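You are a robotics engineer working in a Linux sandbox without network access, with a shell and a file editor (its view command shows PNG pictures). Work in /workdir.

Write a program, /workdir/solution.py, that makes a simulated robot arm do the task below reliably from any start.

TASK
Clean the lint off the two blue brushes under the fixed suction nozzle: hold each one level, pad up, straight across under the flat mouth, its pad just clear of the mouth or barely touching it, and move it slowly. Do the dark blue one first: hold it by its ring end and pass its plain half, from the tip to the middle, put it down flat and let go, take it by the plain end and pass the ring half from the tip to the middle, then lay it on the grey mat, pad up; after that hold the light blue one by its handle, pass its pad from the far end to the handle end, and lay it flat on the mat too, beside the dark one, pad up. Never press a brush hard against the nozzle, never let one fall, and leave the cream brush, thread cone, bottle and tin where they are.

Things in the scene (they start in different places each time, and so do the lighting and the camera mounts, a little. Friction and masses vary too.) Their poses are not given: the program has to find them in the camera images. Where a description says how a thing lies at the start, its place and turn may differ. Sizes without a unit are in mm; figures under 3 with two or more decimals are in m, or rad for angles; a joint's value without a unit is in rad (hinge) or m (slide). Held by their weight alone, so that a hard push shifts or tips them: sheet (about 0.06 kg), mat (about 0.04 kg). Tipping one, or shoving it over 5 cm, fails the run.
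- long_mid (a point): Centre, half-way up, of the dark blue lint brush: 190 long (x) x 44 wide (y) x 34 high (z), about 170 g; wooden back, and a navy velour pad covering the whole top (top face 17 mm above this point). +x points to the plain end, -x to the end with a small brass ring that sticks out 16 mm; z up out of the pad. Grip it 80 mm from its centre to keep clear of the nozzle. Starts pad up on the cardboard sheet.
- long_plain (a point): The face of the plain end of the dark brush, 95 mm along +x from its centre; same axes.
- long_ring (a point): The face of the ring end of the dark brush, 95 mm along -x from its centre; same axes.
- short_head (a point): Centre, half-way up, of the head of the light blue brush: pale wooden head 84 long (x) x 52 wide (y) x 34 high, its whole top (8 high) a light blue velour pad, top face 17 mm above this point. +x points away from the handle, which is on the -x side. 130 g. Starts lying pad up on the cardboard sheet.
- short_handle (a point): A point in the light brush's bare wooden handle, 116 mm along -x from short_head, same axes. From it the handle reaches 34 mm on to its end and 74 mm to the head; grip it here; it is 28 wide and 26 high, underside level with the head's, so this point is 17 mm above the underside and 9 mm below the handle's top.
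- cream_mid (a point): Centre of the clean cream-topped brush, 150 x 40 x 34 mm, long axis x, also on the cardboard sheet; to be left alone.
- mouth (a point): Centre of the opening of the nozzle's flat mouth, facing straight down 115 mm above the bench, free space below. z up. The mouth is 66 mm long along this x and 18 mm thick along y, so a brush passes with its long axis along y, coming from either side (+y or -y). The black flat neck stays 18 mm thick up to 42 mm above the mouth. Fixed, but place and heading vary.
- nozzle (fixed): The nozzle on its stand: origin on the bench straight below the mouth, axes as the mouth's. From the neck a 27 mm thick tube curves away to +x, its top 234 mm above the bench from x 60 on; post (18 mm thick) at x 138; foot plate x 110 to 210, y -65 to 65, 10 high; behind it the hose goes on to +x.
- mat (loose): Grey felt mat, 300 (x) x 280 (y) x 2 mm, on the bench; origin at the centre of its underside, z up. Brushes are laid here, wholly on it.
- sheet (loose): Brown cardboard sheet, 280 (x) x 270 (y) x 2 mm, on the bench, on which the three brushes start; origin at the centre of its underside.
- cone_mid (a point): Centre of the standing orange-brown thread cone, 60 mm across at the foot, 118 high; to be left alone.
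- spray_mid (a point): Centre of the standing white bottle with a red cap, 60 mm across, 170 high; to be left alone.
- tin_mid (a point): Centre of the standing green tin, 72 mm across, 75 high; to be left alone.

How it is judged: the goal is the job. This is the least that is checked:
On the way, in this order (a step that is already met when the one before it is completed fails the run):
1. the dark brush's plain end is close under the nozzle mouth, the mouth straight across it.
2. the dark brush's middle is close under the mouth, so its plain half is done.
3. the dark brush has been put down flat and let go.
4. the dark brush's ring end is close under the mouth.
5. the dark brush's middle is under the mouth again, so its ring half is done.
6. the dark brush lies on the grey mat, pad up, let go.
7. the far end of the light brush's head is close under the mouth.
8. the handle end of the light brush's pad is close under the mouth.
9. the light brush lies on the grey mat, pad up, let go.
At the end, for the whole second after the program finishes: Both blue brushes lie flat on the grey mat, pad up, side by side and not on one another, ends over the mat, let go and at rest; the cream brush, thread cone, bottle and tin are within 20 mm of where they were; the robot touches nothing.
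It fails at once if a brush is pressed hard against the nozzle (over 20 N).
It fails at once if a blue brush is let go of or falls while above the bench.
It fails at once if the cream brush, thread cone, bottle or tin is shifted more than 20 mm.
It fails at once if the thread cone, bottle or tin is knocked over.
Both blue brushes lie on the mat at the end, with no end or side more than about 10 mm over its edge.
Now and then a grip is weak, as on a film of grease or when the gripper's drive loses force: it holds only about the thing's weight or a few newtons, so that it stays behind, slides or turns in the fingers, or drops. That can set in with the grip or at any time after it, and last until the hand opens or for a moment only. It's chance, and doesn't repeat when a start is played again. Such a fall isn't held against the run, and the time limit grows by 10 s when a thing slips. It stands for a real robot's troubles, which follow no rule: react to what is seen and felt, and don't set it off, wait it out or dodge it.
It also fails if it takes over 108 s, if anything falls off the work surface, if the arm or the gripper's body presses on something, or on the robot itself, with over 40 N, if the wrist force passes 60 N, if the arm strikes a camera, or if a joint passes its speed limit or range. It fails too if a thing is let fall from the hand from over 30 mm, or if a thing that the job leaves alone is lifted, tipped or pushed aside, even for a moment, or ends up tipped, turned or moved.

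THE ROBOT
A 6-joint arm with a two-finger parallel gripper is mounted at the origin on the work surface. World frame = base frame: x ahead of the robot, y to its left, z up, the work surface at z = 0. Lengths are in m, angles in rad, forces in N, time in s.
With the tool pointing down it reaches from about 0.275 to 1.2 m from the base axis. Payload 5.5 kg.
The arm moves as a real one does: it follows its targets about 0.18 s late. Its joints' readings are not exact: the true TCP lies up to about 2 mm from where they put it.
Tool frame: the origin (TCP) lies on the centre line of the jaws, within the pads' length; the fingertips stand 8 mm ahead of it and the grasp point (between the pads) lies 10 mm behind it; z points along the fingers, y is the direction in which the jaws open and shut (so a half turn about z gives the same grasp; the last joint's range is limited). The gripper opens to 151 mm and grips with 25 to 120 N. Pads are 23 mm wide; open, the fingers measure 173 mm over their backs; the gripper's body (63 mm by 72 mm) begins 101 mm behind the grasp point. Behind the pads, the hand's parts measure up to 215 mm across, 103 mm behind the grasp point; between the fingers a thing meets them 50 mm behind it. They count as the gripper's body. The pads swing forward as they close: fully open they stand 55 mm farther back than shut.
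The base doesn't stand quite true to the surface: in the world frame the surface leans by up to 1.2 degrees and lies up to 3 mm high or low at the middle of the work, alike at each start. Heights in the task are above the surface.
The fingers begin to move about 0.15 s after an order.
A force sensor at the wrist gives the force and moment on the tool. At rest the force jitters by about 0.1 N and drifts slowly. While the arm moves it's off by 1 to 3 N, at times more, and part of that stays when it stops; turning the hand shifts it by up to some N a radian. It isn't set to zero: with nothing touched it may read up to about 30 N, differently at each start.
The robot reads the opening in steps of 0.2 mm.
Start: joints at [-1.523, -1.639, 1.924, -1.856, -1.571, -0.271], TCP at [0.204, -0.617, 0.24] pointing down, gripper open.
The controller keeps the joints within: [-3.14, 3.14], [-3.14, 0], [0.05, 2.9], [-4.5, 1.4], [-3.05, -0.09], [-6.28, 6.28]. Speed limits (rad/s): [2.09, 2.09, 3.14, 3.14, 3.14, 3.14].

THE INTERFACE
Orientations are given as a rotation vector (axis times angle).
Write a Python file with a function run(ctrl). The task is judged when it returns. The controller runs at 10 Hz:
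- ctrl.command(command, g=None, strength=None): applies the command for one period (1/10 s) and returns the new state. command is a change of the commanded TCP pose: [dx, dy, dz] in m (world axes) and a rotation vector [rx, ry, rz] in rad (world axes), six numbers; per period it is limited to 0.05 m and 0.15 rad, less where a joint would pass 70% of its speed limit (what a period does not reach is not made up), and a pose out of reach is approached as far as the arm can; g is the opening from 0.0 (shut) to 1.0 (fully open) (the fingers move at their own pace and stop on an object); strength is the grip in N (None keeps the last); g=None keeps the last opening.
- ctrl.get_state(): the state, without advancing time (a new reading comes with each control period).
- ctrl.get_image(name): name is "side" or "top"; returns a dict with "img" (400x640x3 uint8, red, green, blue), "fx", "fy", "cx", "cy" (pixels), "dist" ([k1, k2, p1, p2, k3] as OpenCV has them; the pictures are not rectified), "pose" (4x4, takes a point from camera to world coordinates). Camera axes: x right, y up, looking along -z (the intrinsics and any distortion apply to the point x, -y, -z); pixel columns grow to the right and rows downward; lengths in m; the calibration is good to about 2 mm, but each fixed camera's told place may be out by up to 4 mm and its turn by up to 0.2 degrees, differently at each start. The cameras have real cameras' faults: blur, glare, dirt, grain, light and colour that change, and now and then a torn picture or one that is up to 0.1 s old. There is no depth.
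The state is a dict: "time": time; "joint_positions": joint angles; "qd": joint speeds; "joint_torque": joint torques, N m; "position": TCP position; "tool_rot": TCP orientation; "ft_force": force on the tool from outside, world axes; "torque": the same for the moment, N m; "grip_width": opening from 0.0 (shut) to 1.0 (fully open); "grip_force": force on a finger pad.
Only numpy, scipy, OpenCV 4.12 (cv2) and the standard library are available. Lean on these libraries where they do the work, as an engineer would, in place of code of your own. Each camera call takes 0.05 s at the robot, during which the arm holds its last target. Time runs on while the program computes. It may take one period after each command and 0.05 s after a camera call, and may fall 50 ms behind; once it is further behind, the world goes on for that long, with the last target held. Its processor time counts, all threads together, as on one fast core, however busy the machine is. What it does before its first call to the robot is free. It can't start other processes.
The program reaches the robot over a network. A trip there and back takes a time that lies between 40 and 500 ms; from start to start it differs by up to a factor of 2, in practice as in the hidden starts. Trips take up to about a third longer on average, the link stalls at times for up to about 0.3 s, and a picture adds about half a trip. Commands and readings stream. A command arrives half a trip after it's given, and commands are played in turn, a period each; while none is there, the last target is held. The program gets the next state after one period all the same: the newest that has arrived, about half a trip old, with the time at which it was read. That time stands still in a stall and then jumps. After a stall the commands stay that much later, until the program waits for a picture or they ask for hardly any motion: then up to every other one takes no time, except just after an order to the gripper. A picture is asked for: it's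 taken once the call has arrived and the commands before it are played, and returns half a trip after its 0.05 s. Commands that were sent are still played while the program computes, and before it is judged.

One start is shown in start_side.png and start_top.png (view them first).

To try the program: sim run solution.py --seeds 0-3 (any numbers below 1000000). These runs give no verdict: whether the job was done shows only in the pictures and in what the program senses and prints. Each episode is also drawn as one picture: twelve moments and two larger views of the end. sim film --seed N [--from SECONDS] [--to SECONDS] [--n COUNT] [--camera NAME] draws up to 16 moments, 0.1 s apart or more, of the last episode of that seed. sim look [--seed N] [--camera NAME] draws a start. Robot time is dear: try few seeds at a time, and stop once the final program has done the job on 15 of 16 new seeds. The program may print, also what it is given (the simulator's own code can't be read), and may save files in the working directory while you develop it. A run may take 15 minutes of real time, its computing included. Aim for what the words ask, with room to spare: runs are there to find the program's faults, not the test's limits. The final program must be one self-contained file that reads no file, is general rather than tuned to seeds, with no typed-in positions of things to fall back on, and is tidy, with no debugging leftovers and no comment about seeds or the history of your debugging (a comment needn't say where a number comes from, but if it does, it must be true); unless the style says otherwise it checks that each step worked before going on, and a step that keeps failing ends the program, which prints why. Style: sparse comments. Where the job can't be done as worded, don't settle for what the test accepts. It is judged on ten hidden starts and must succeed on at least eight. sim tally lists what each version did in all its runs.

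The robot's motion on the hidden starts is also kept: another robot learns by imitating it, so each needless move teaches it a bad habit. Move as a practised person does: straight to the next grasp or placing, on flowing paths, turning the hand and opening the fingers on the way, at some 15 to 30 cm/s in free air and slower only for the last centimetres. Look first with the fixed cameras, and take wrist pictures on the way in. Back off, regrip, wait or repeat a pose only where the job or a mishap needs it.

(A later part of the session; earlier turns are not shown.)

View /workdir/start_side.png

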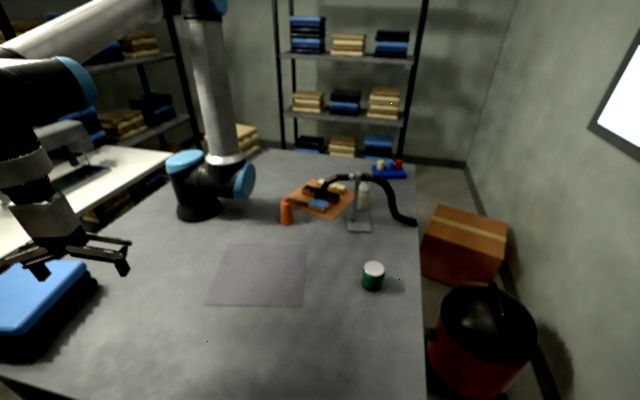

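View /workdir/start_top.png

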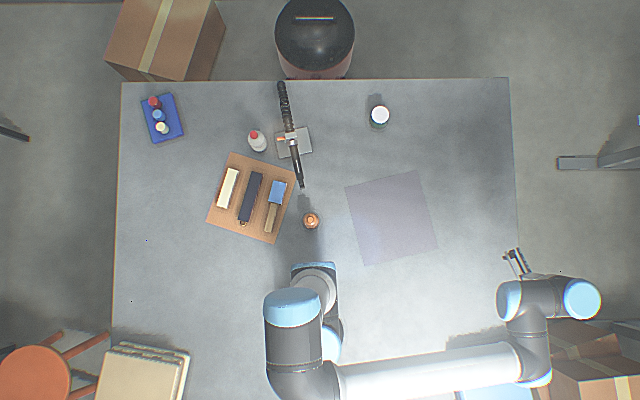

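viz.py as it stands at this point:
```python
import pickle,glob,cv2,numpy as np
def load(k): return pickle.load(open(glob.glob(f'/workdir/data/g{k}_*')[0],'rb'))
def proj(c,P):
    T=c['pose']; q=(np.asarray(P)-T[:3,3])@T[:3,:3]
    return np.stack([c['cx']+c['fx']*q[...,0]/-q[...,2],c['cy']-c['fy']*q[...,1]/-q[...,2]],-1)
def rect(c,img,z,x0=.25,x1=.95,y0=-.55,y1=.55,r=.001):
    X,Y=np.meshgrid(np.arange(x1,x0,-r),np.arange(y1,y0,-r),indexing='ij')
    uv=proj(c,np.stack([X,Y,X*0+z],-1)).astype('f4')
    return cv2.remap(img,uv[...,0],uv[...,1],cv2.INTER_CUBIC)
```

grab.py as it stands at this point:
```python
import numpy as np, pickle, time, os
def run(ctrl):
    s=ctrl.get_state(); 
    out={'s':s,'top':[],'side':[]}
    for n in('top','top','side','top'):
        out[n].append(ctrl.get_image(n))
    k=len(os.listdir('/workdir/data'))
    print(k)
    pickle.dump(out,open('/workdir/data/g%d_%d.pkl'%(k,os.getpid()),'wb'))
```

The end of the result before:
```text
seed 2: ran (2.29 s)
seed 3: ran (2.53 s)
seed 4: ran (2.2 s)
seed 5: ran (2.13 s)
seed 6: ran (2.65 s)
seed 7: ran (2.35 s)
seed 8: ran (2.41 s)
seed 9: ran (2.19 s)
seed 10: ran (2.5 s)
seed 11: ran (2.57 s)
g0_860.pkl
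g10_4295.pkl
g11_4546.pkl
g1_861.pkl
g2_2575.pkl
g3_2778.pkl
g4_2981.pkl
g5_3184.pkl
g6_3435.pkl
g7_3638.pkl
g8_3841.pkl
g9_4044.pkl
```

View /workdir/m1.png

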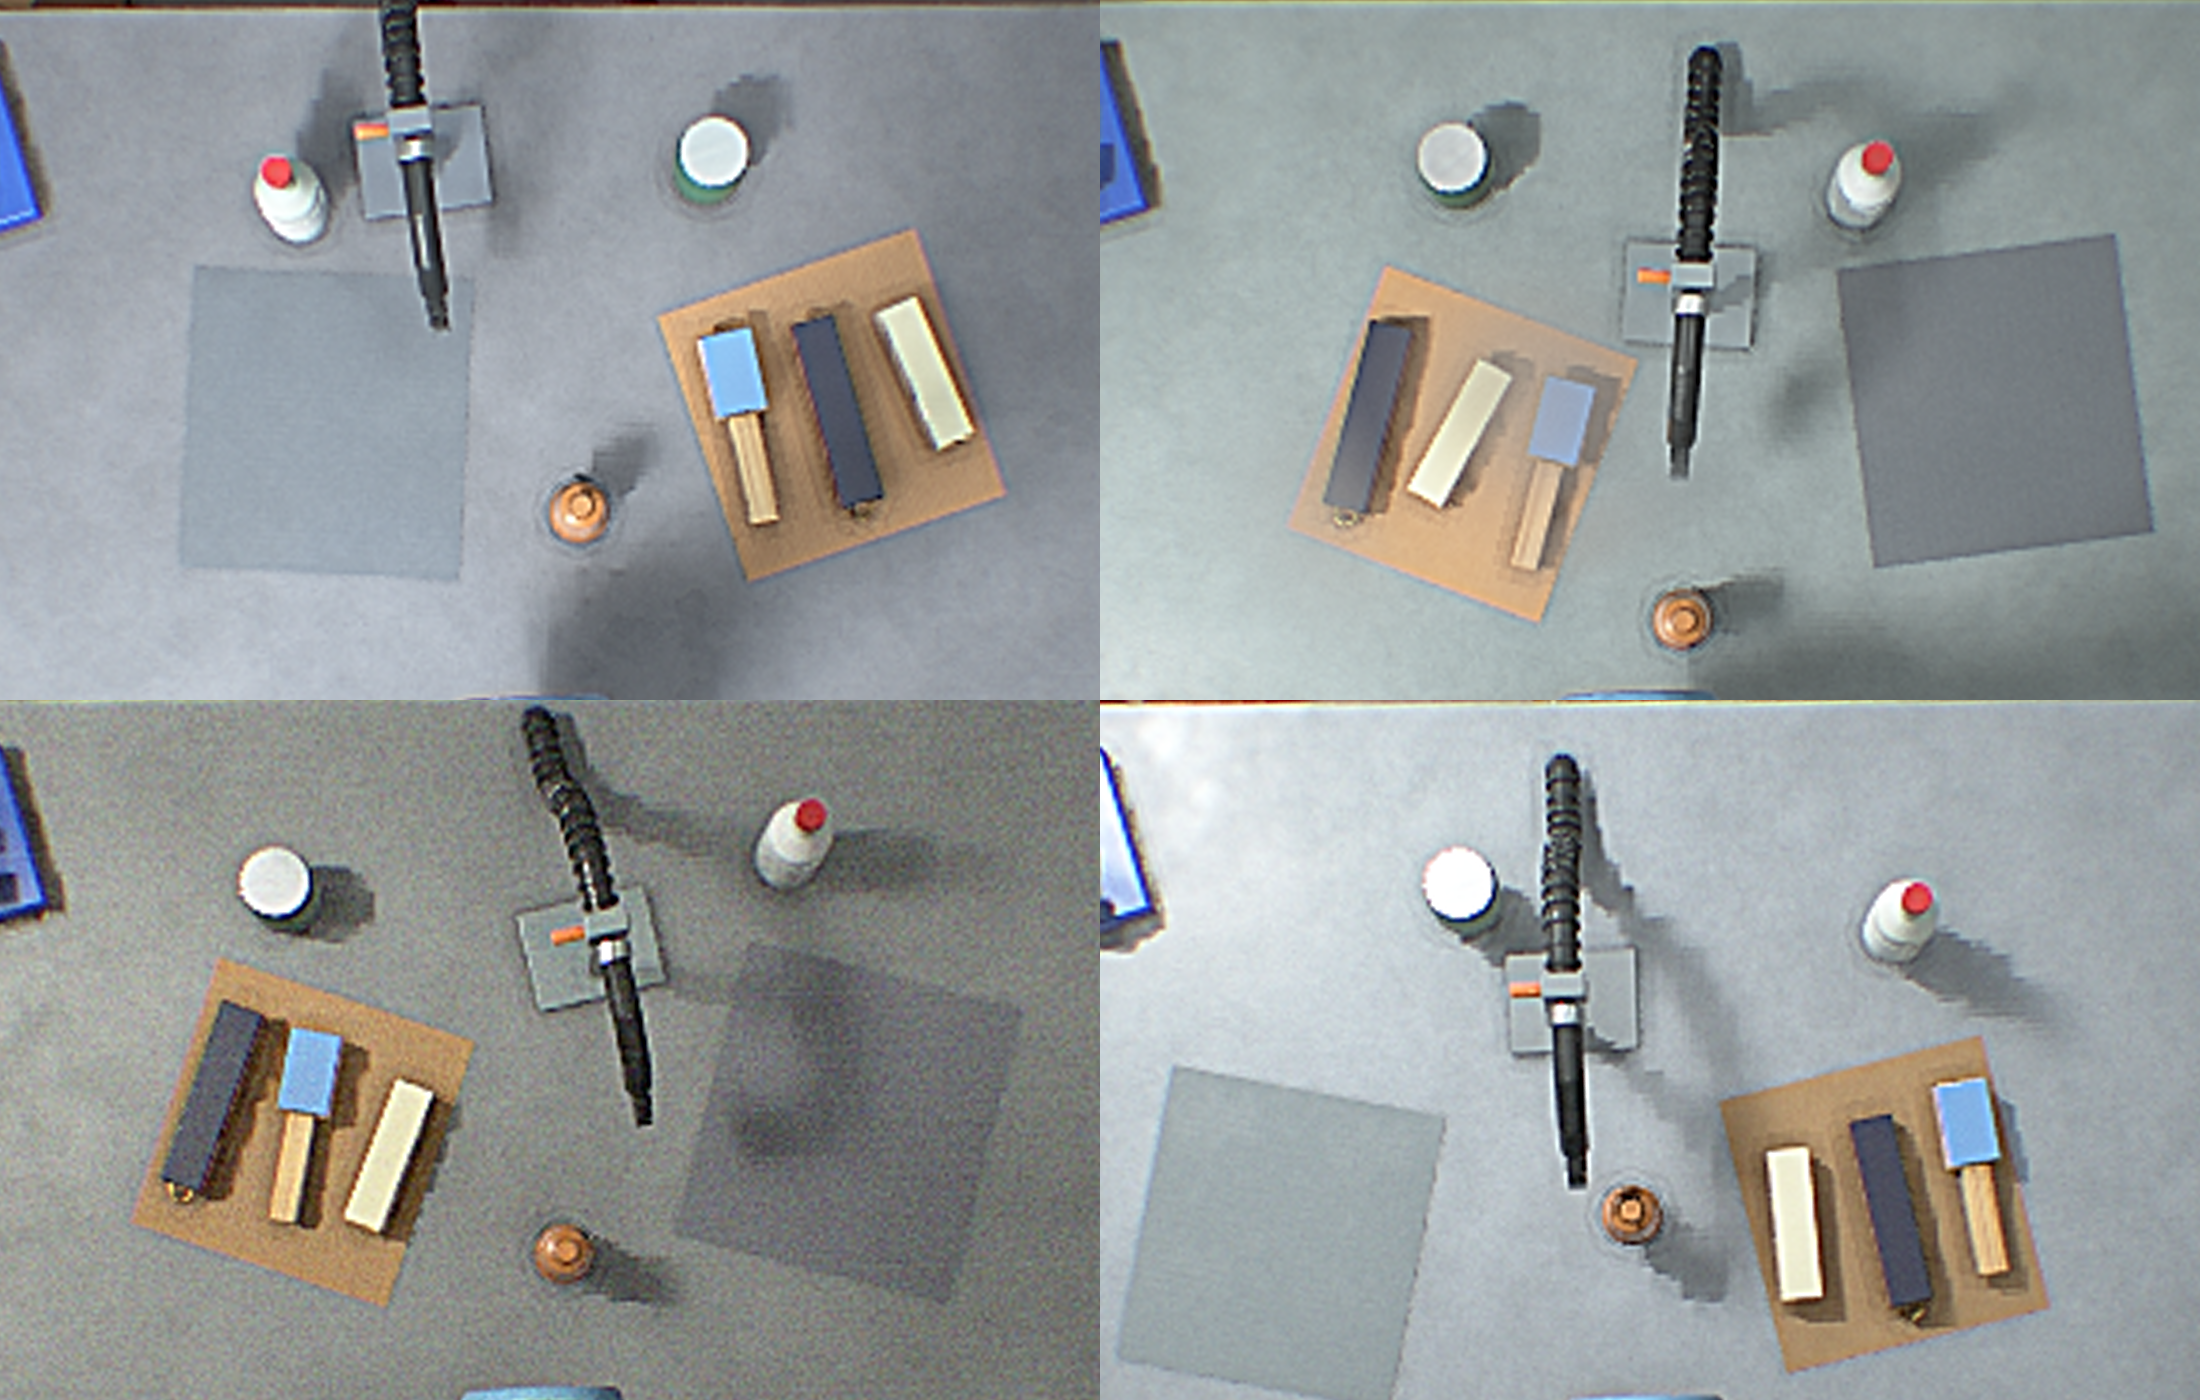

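```bash
cd /workdir; python3 -c "
from viz import *
L=[]
for k in range(12):
    d=load(k); im=np.mean([c['img'] for c in d['top']],0).astype('u1')
    L.append(rect(d['top'][0],im,0.115,r=.0016)[...,::-1])
cv2.imwrite('m1.png',np.vstack([np.hstack(L[i:i+3]) for i in (0,3,6,9)]))
L=[]
for k in (0,2,5,7):
    d=load(k); im=np.mean([c['img'] for c in d['side']],0).astype('u1')
    L.append(cv2.resize(im[140:280,240:440,::-1],None,fx=4,fy=4,interpolation=cv2.INTER_CUBIC))
cv2.imwrite('m2.png',np.vstack([np.hstack(L[:2]),np.hstack(L[2:])]))
"
```

View /workdir/m1.png

View /workdir/m2.png

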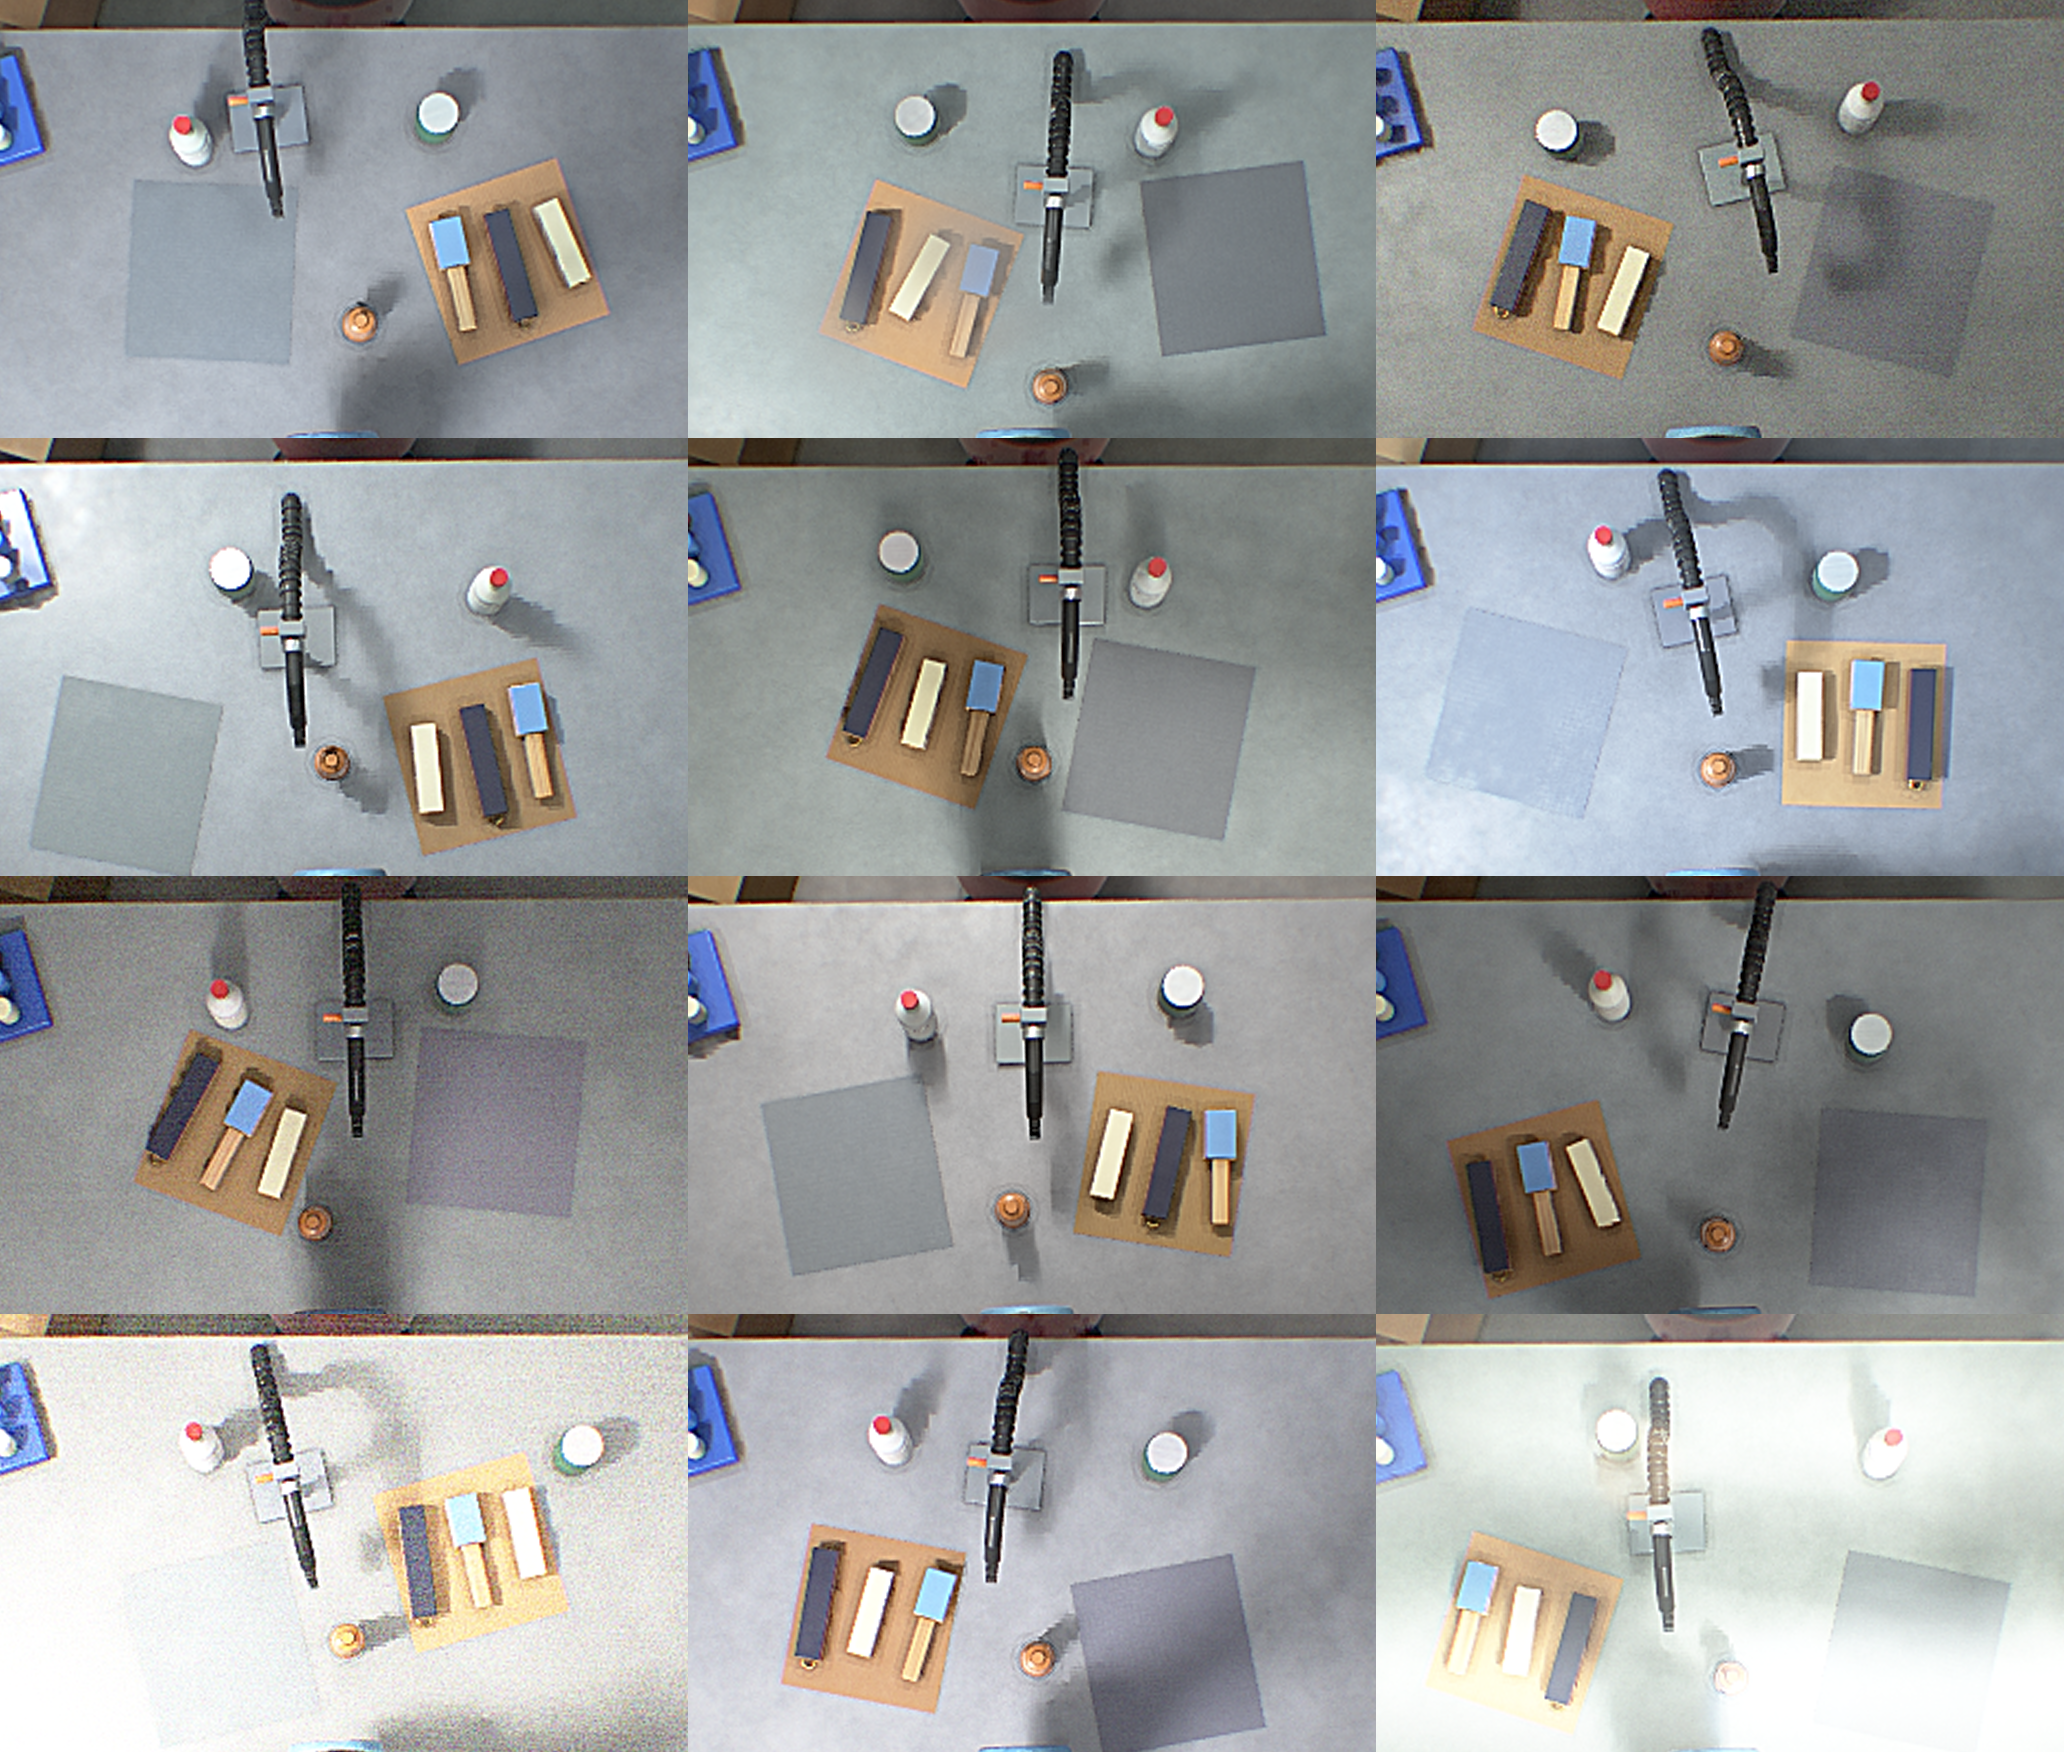

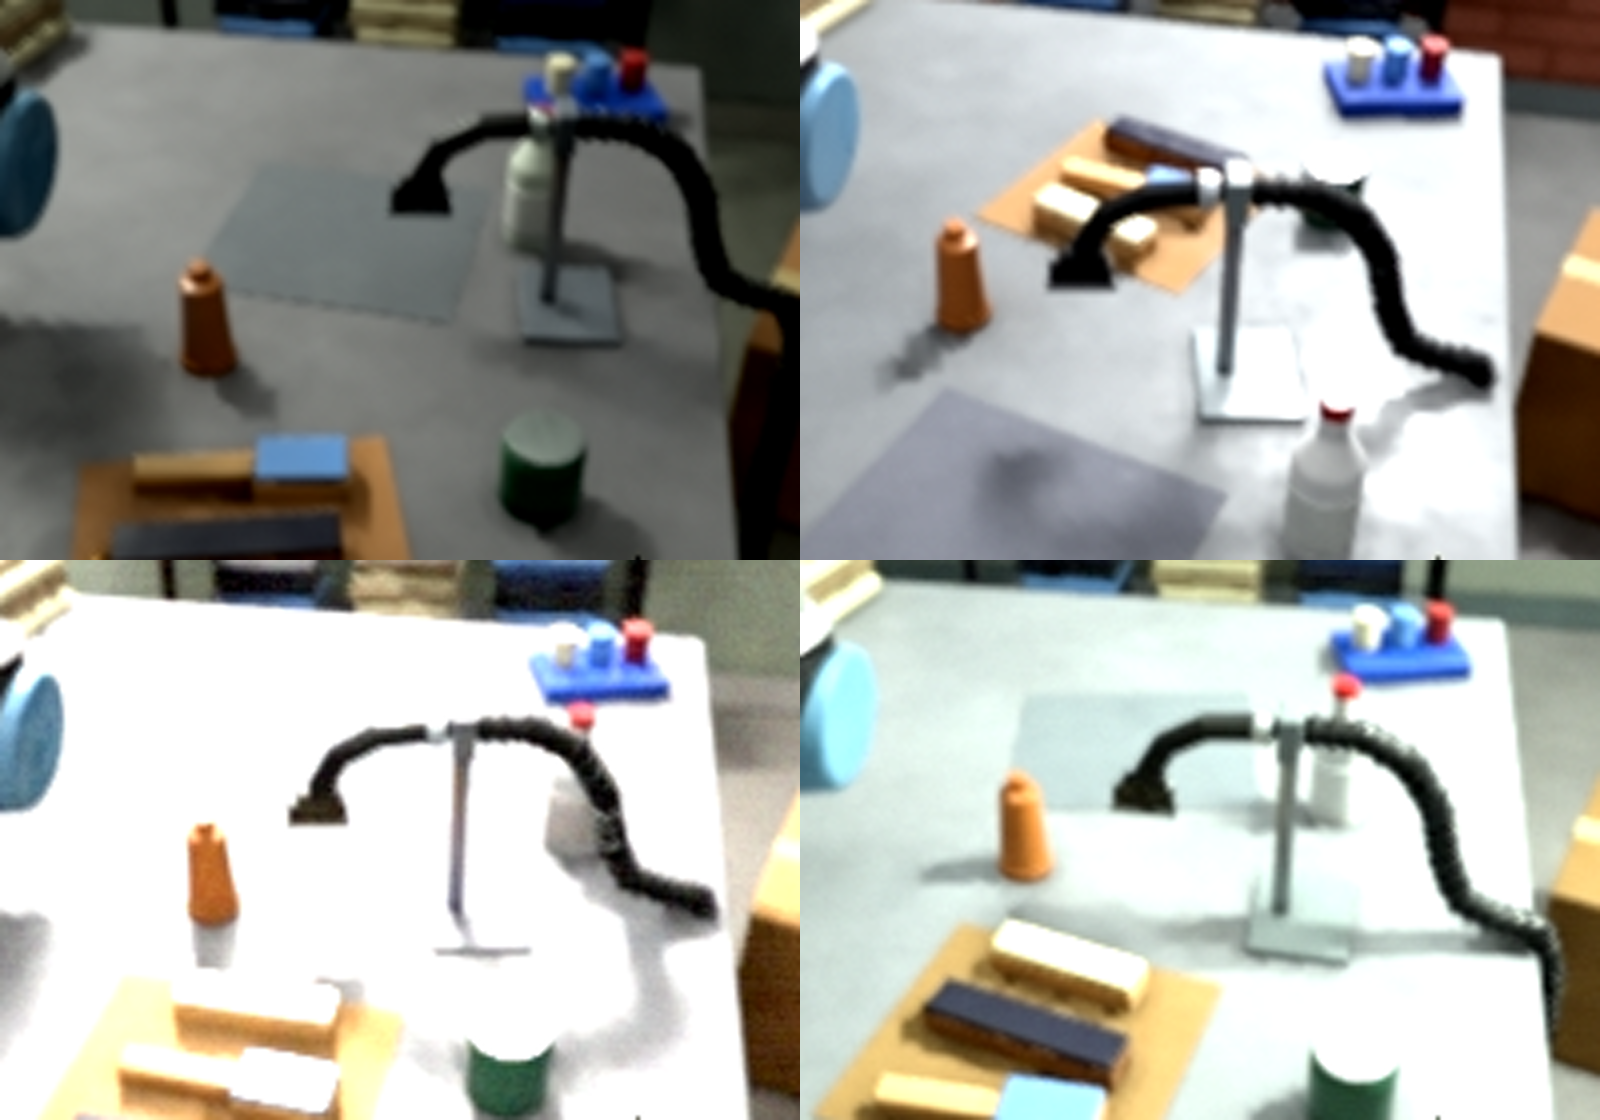

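```bash
cd /workdir; mkdir -p looks; for s in $(seq 12 41); do for c in top side; do f=$(sim look --seed $s --camera $c | cut -d' ' -f2); mv $f looks/${c}_$s.png; done; done;  python3 -c "
import cv2,numpy as np
L=[np.vstack([cv2.imread(f'looks/top_{i}.png')[70:290,150:490],cv2.imread(f'looks/side_{i}.png')[160:345,150:490]]) for i in range(12,42)]
cv2.imwrite('m1.png',np.vstack([np.hstack(L[i:i+6]) for i in range(0,30,6)]))
from viz import *
L=[]
for k in (9,11):
    d=load(k)
    L.append(np.hstack([d['top'][0]['img'],d['side'][0]['img']])[...,::-1])
cv2.imwrite('m2.png',np.vstack(L))
"
```

View /workdir/m1.png

View /workdir/m2.png

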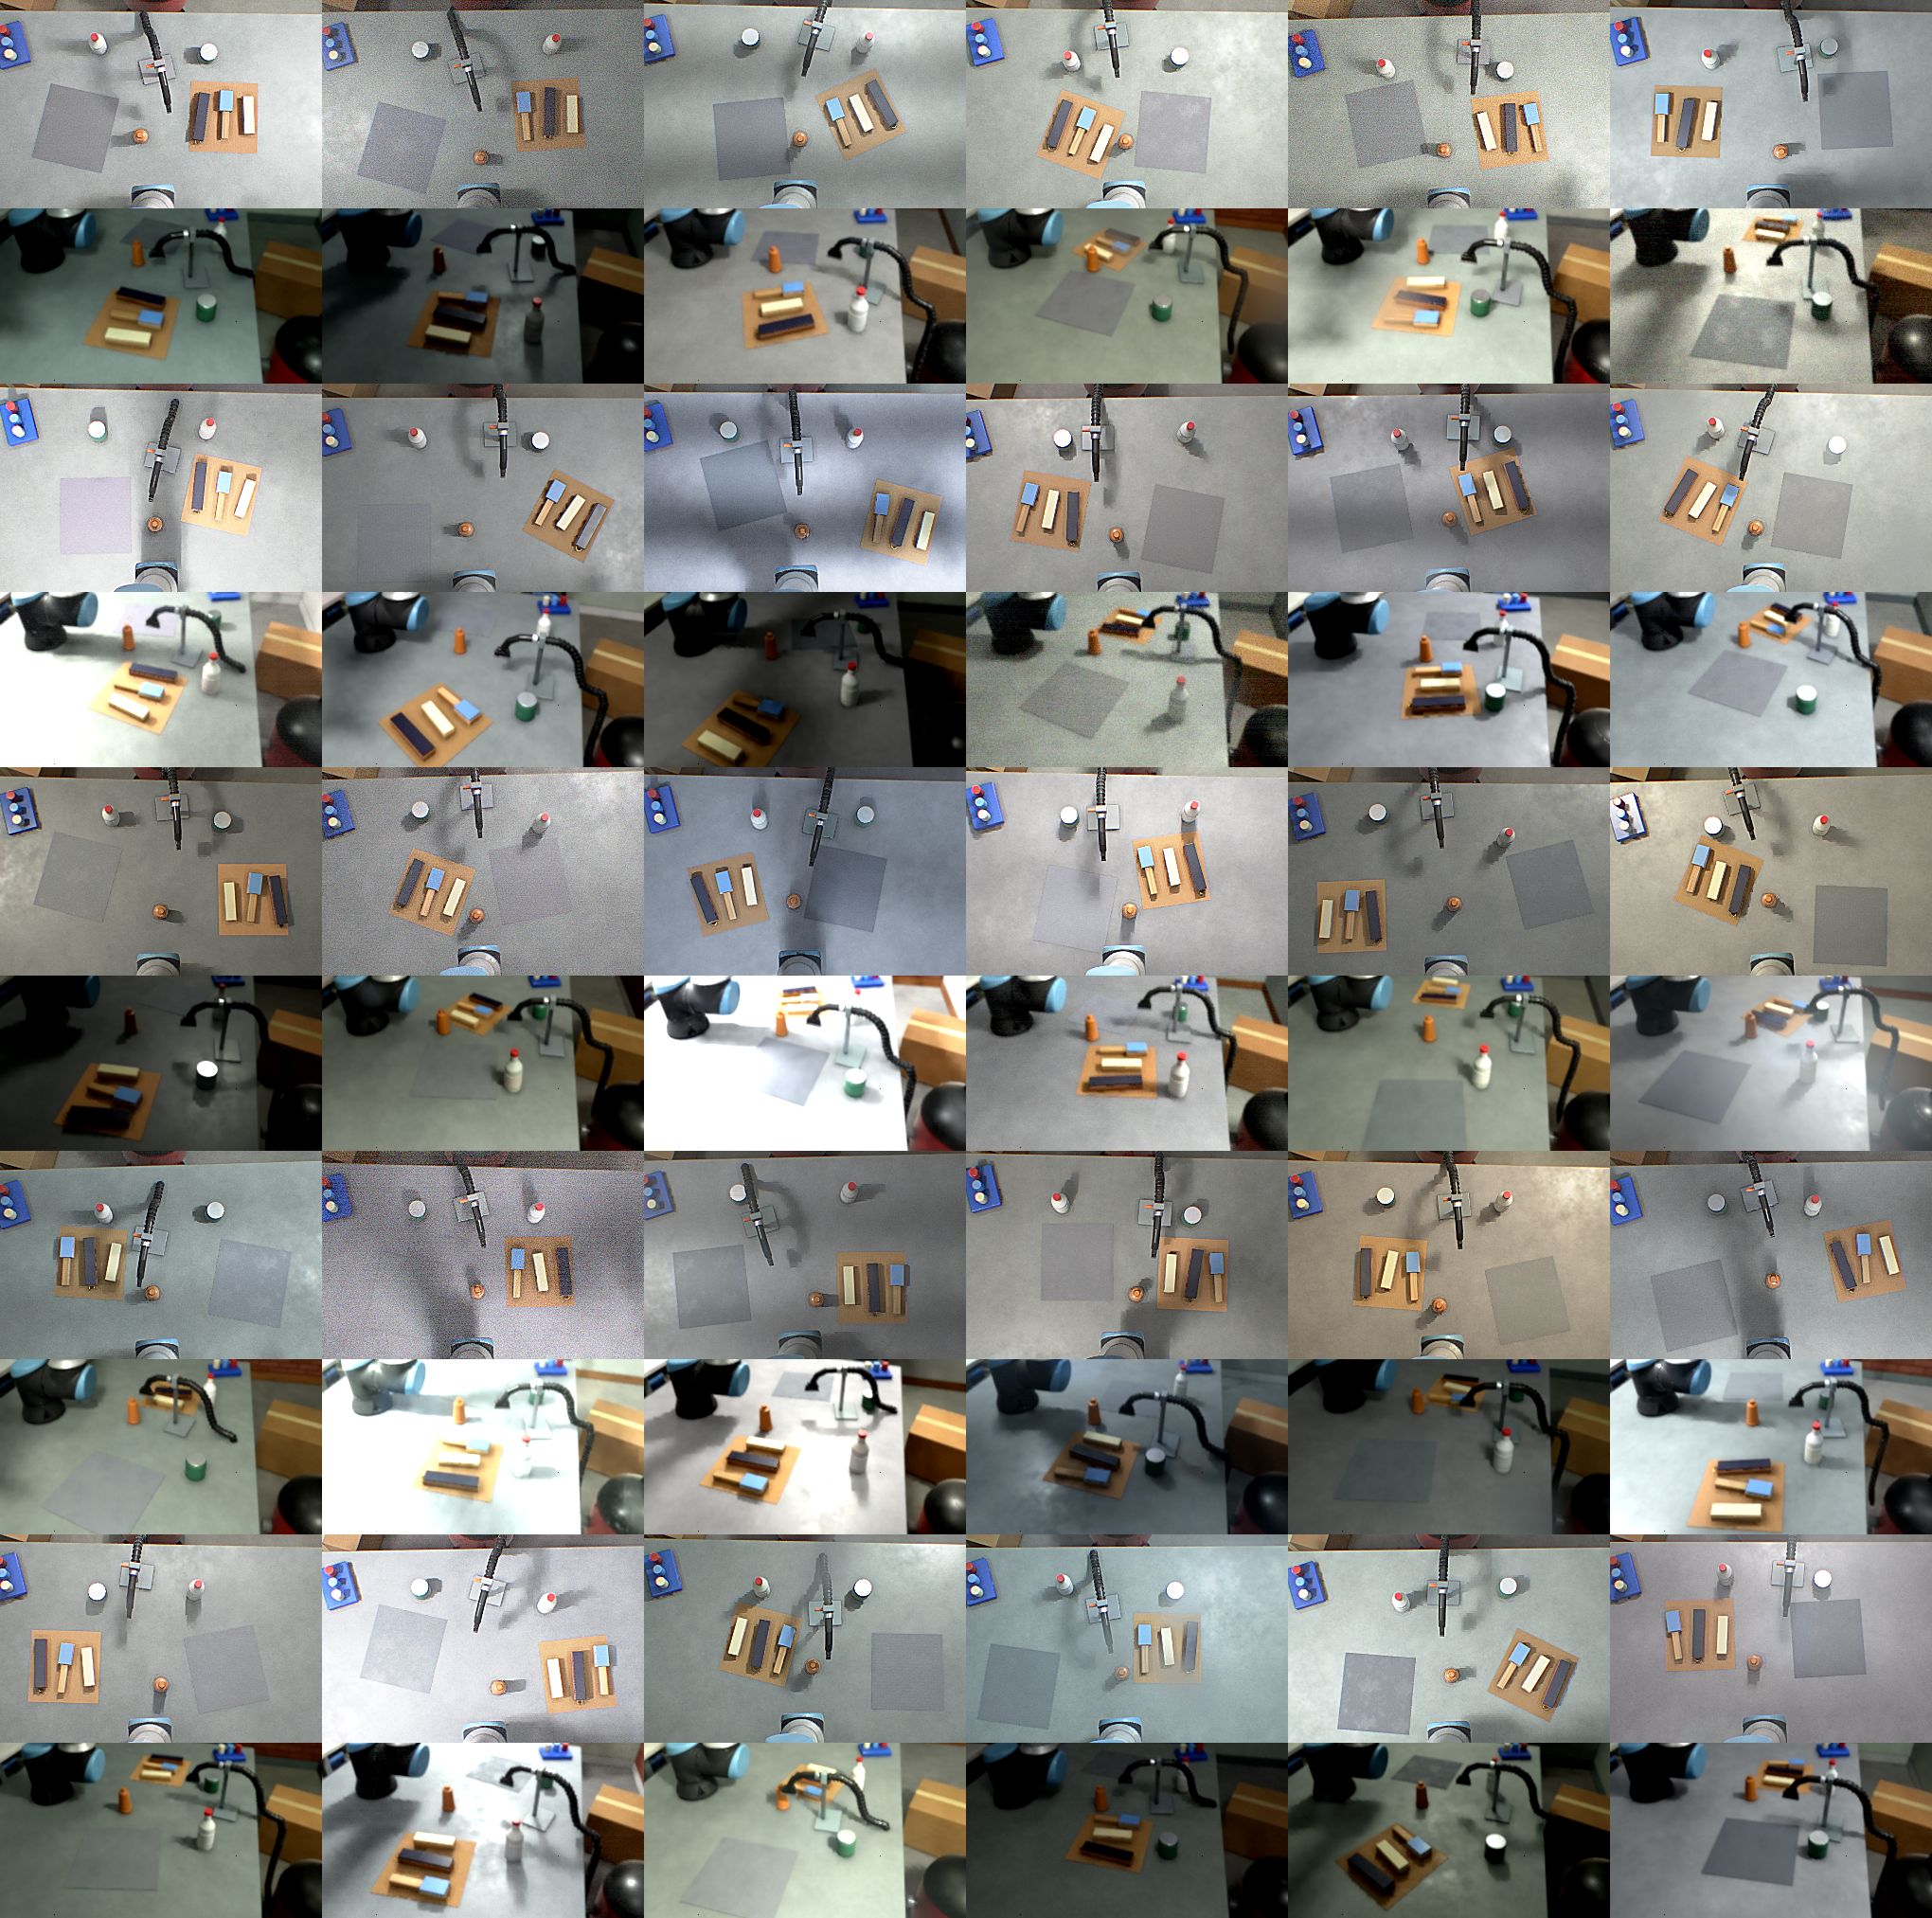

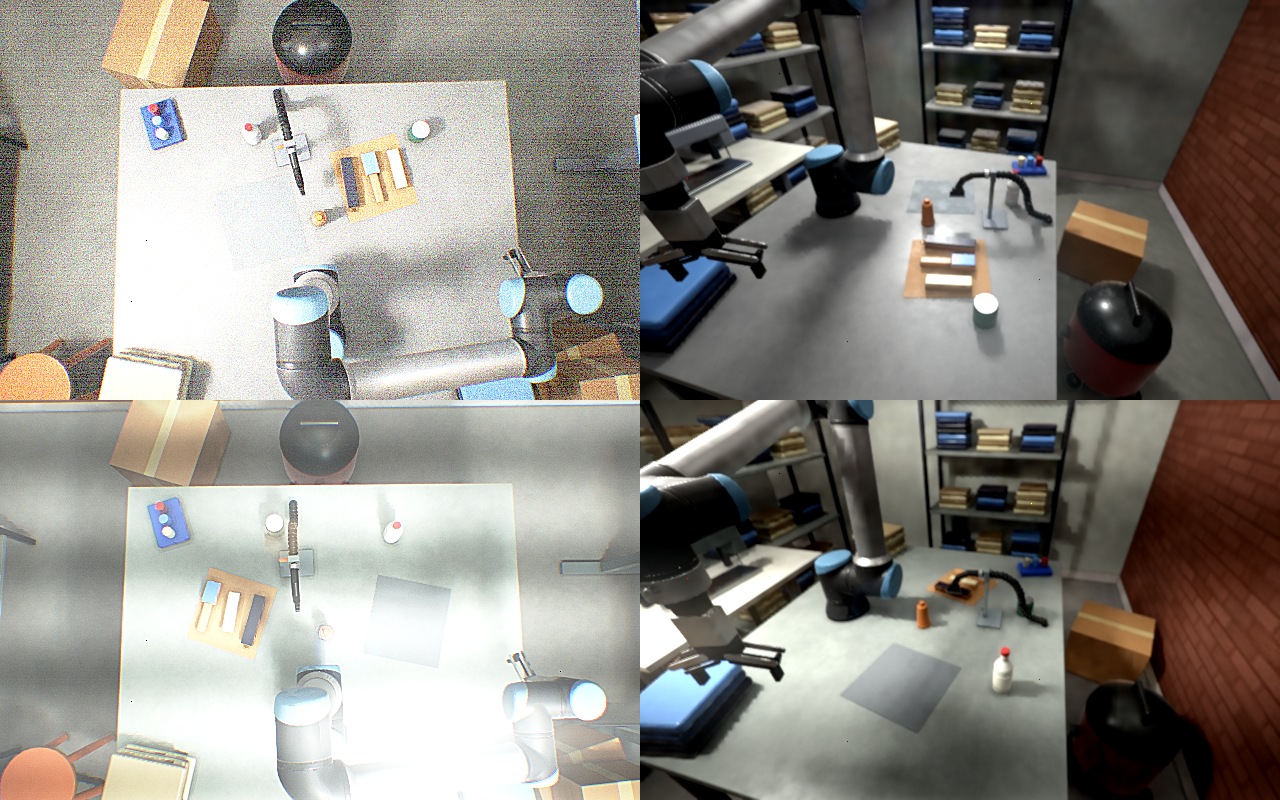

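```bash
cd /workdir; for s in 19 31 22 23 26 30 39 41 17 25; do sim run grab.py --seeds $s | head -1; done; python3 -c "
from viz import *
import numpy as np
np.set_printoptions(precision=4,suppress=True)
for k in range(22):
    d=load(k); print(k,d['top'][0]['pose'][:3,3],d['side'][0]['pose'][:3,3],[round(float(c['img'].mean()),1) for c in d['top']], d['top'][0]['dist'])
L=[]
for k in (12,13,9,21):
    d=load(k); im=np.mean([c['img'] for c in d['top']],0).astype('f4')
    l=np.log(im+8); l=cv2.GaussianBlur(l,(0,0),1.5)
    ch=l-l.mean(2,keepdims=True); ch-=np.median(ch[100:250,150:480],axis=(0,1))
    lum=l.mean(2); lum=lum-cv2.GaussianBlur(lum,(0,0),8)
    L.append(np.hstack([rect(d['top'][0],np.clip(128+ch*2500,0,255).astype('u1'),0,r=.002),rect(d['top'][0],np.clip(128+lum*2000,0,255).astype('u1'),0,r=.002)[...,None].repeat(3,2)])[...,::-1])
cv2.imwrite('m1.png',np.vstack(L))
"
```

View /workdir/m1.png

```text
seed 19: ran (2.27 s)
seed 31: ran (2.25 s)
seed 22: ran (2.33 s)
seed 23: ran (2.48 s)
seed 26: ran (2.67 s)
seed 30: ran (2.51 s)
seed 39: ran (2.33 s)
seed 41: ran (2.55 s)
seed 17: ran (2.46 s)
seed 25: ran (2.49 s)
0 [0.3391 0.0358 1.8374] [ 0.7867 -0.8929  0.7669] [119.7, 128.3, 128.3, 128.3] [0. 0. 0. 0. 0.]
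1 [0.354  0.0256 1.8148] [ 0.7871 -0.9077  0.753 ] [112.5, 130.0, 111.7, 127.7] [0. 0. 0. 0. 0.]
2 [0.3488 0.0537 1.8401] [ 0.7825 -0.8898  0.7883] [106.7, 99.9, 101.9] [0. 0. 0. 0. 0.]
3 [0.362  0.0368 1.8417] [ 0.7667 -0.8857  0.7525] [121.8, 125.8, 128.6] [0. 0. 0. 0. 0.]
4 [0.3397 0.023  1.8419] [ 0.8025 -0.9191  0.7818] [114.7, 108.6, 113.0] [0. 0. 0. 0. 0.]
5 [0.3479 0.0481 1.8285] [ 0.7709 -0.8959  0.7714] [143.0, 143.0, 143.0] [0. 0. 0. 0. 0.]
6 [0.376  0.0216 1.8298] [ 0.7882 -0.9088  0.7647] [107.8, 108.7, 108.9] [0. 0. 0. 0. 0.]
7 [0.3363 0.0271 1.821 ] [ 0.7693 -0.9127  0.7724] [138.9, 111.3, 126.4] [0. 0. 0. 0. 0.]
8 [0.37   0.0457 1.8313] [ 0.8025 -0.9042  0.7901] [82.7, 107.1, 82.2] [0. 0. 0. 0. 0.]
9 [0.3472 0.0347 1.8411] [ 0.8007 -0.8914  0.776 ] [176.2, 182.1, 173.6] [0. 0. 0. 0. 0.]
10 [0.3747 0.0281 1.8472] [ 0.8045 -0.8899  0.7903] [138.8, 138.7, 141.5] [0. 0. 0. 0. 0.]
11 [0.3461 0.0285 1.8472] [ 0.7933 -0.9088  0.7934] [195.0, 201.4, 207.8] [0. 0. 0. 0. 0.]
12 [0.3706 0.0275 1.8365] [ 0.7845 -0.9078  0.7772] [101.8, 101.8, 90.9] [0. 0. 0. 0. 0.]
13 [0.3489 0.0488 1.8409] [ 0.7738 -0.9102  0.7917] [126.4, 133.9, 125.8] [0. 0. 0. 0. 0.]
14 [0.3438 0.0246 1.8134] [ 0.7845 -0.9058  0.7724] [108.2, 118.9, 121.2] [0. 0. 0. 0. 0.]
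15 [0.3611 0.0414 1.8495] [ 0.772  -0.9103  0.782 ] [117.4, 110.4, 110.4] [0. 0. 0. 0. 0.]
16 [0.3764 0.049  1.8461] [ 0.7729 -0.892   0.7803] [101.1, 119.3, 110.3] [0. 0. 0. 0. 0.]
17 [0.3528 0.0181 1.8177] [ 0.8038 -0.8931  0.7575] [108.5, 107.2, 106.4] [0. 0. 0. 0. 0.]
18 [0.355  0.0398 1.8472] [ 0.7829 -0.9165  0.7801] [130.9, 121.4, 110.1] [0. 0. 0. 0. 0.]
19 [0.3379 0.0282 1.8155] [ 0.7698 -0.8979  0.7603] [122.6, 116.9, 123.9] [0. 0. 0. 0. 0.]
20 [0.3771 0.0472 1.8267] [ 0.7836 -0.916   0.7549] [121.9, 118.0, 125.4] [0. 0. 0. 0. 0.]
21 [0.3462 0.0212 1.846 ] [ 0.7916 -0.9078  0.7883] [140.0, 119.9, 119.6] [0. 0. 0. 0. 0.]
```

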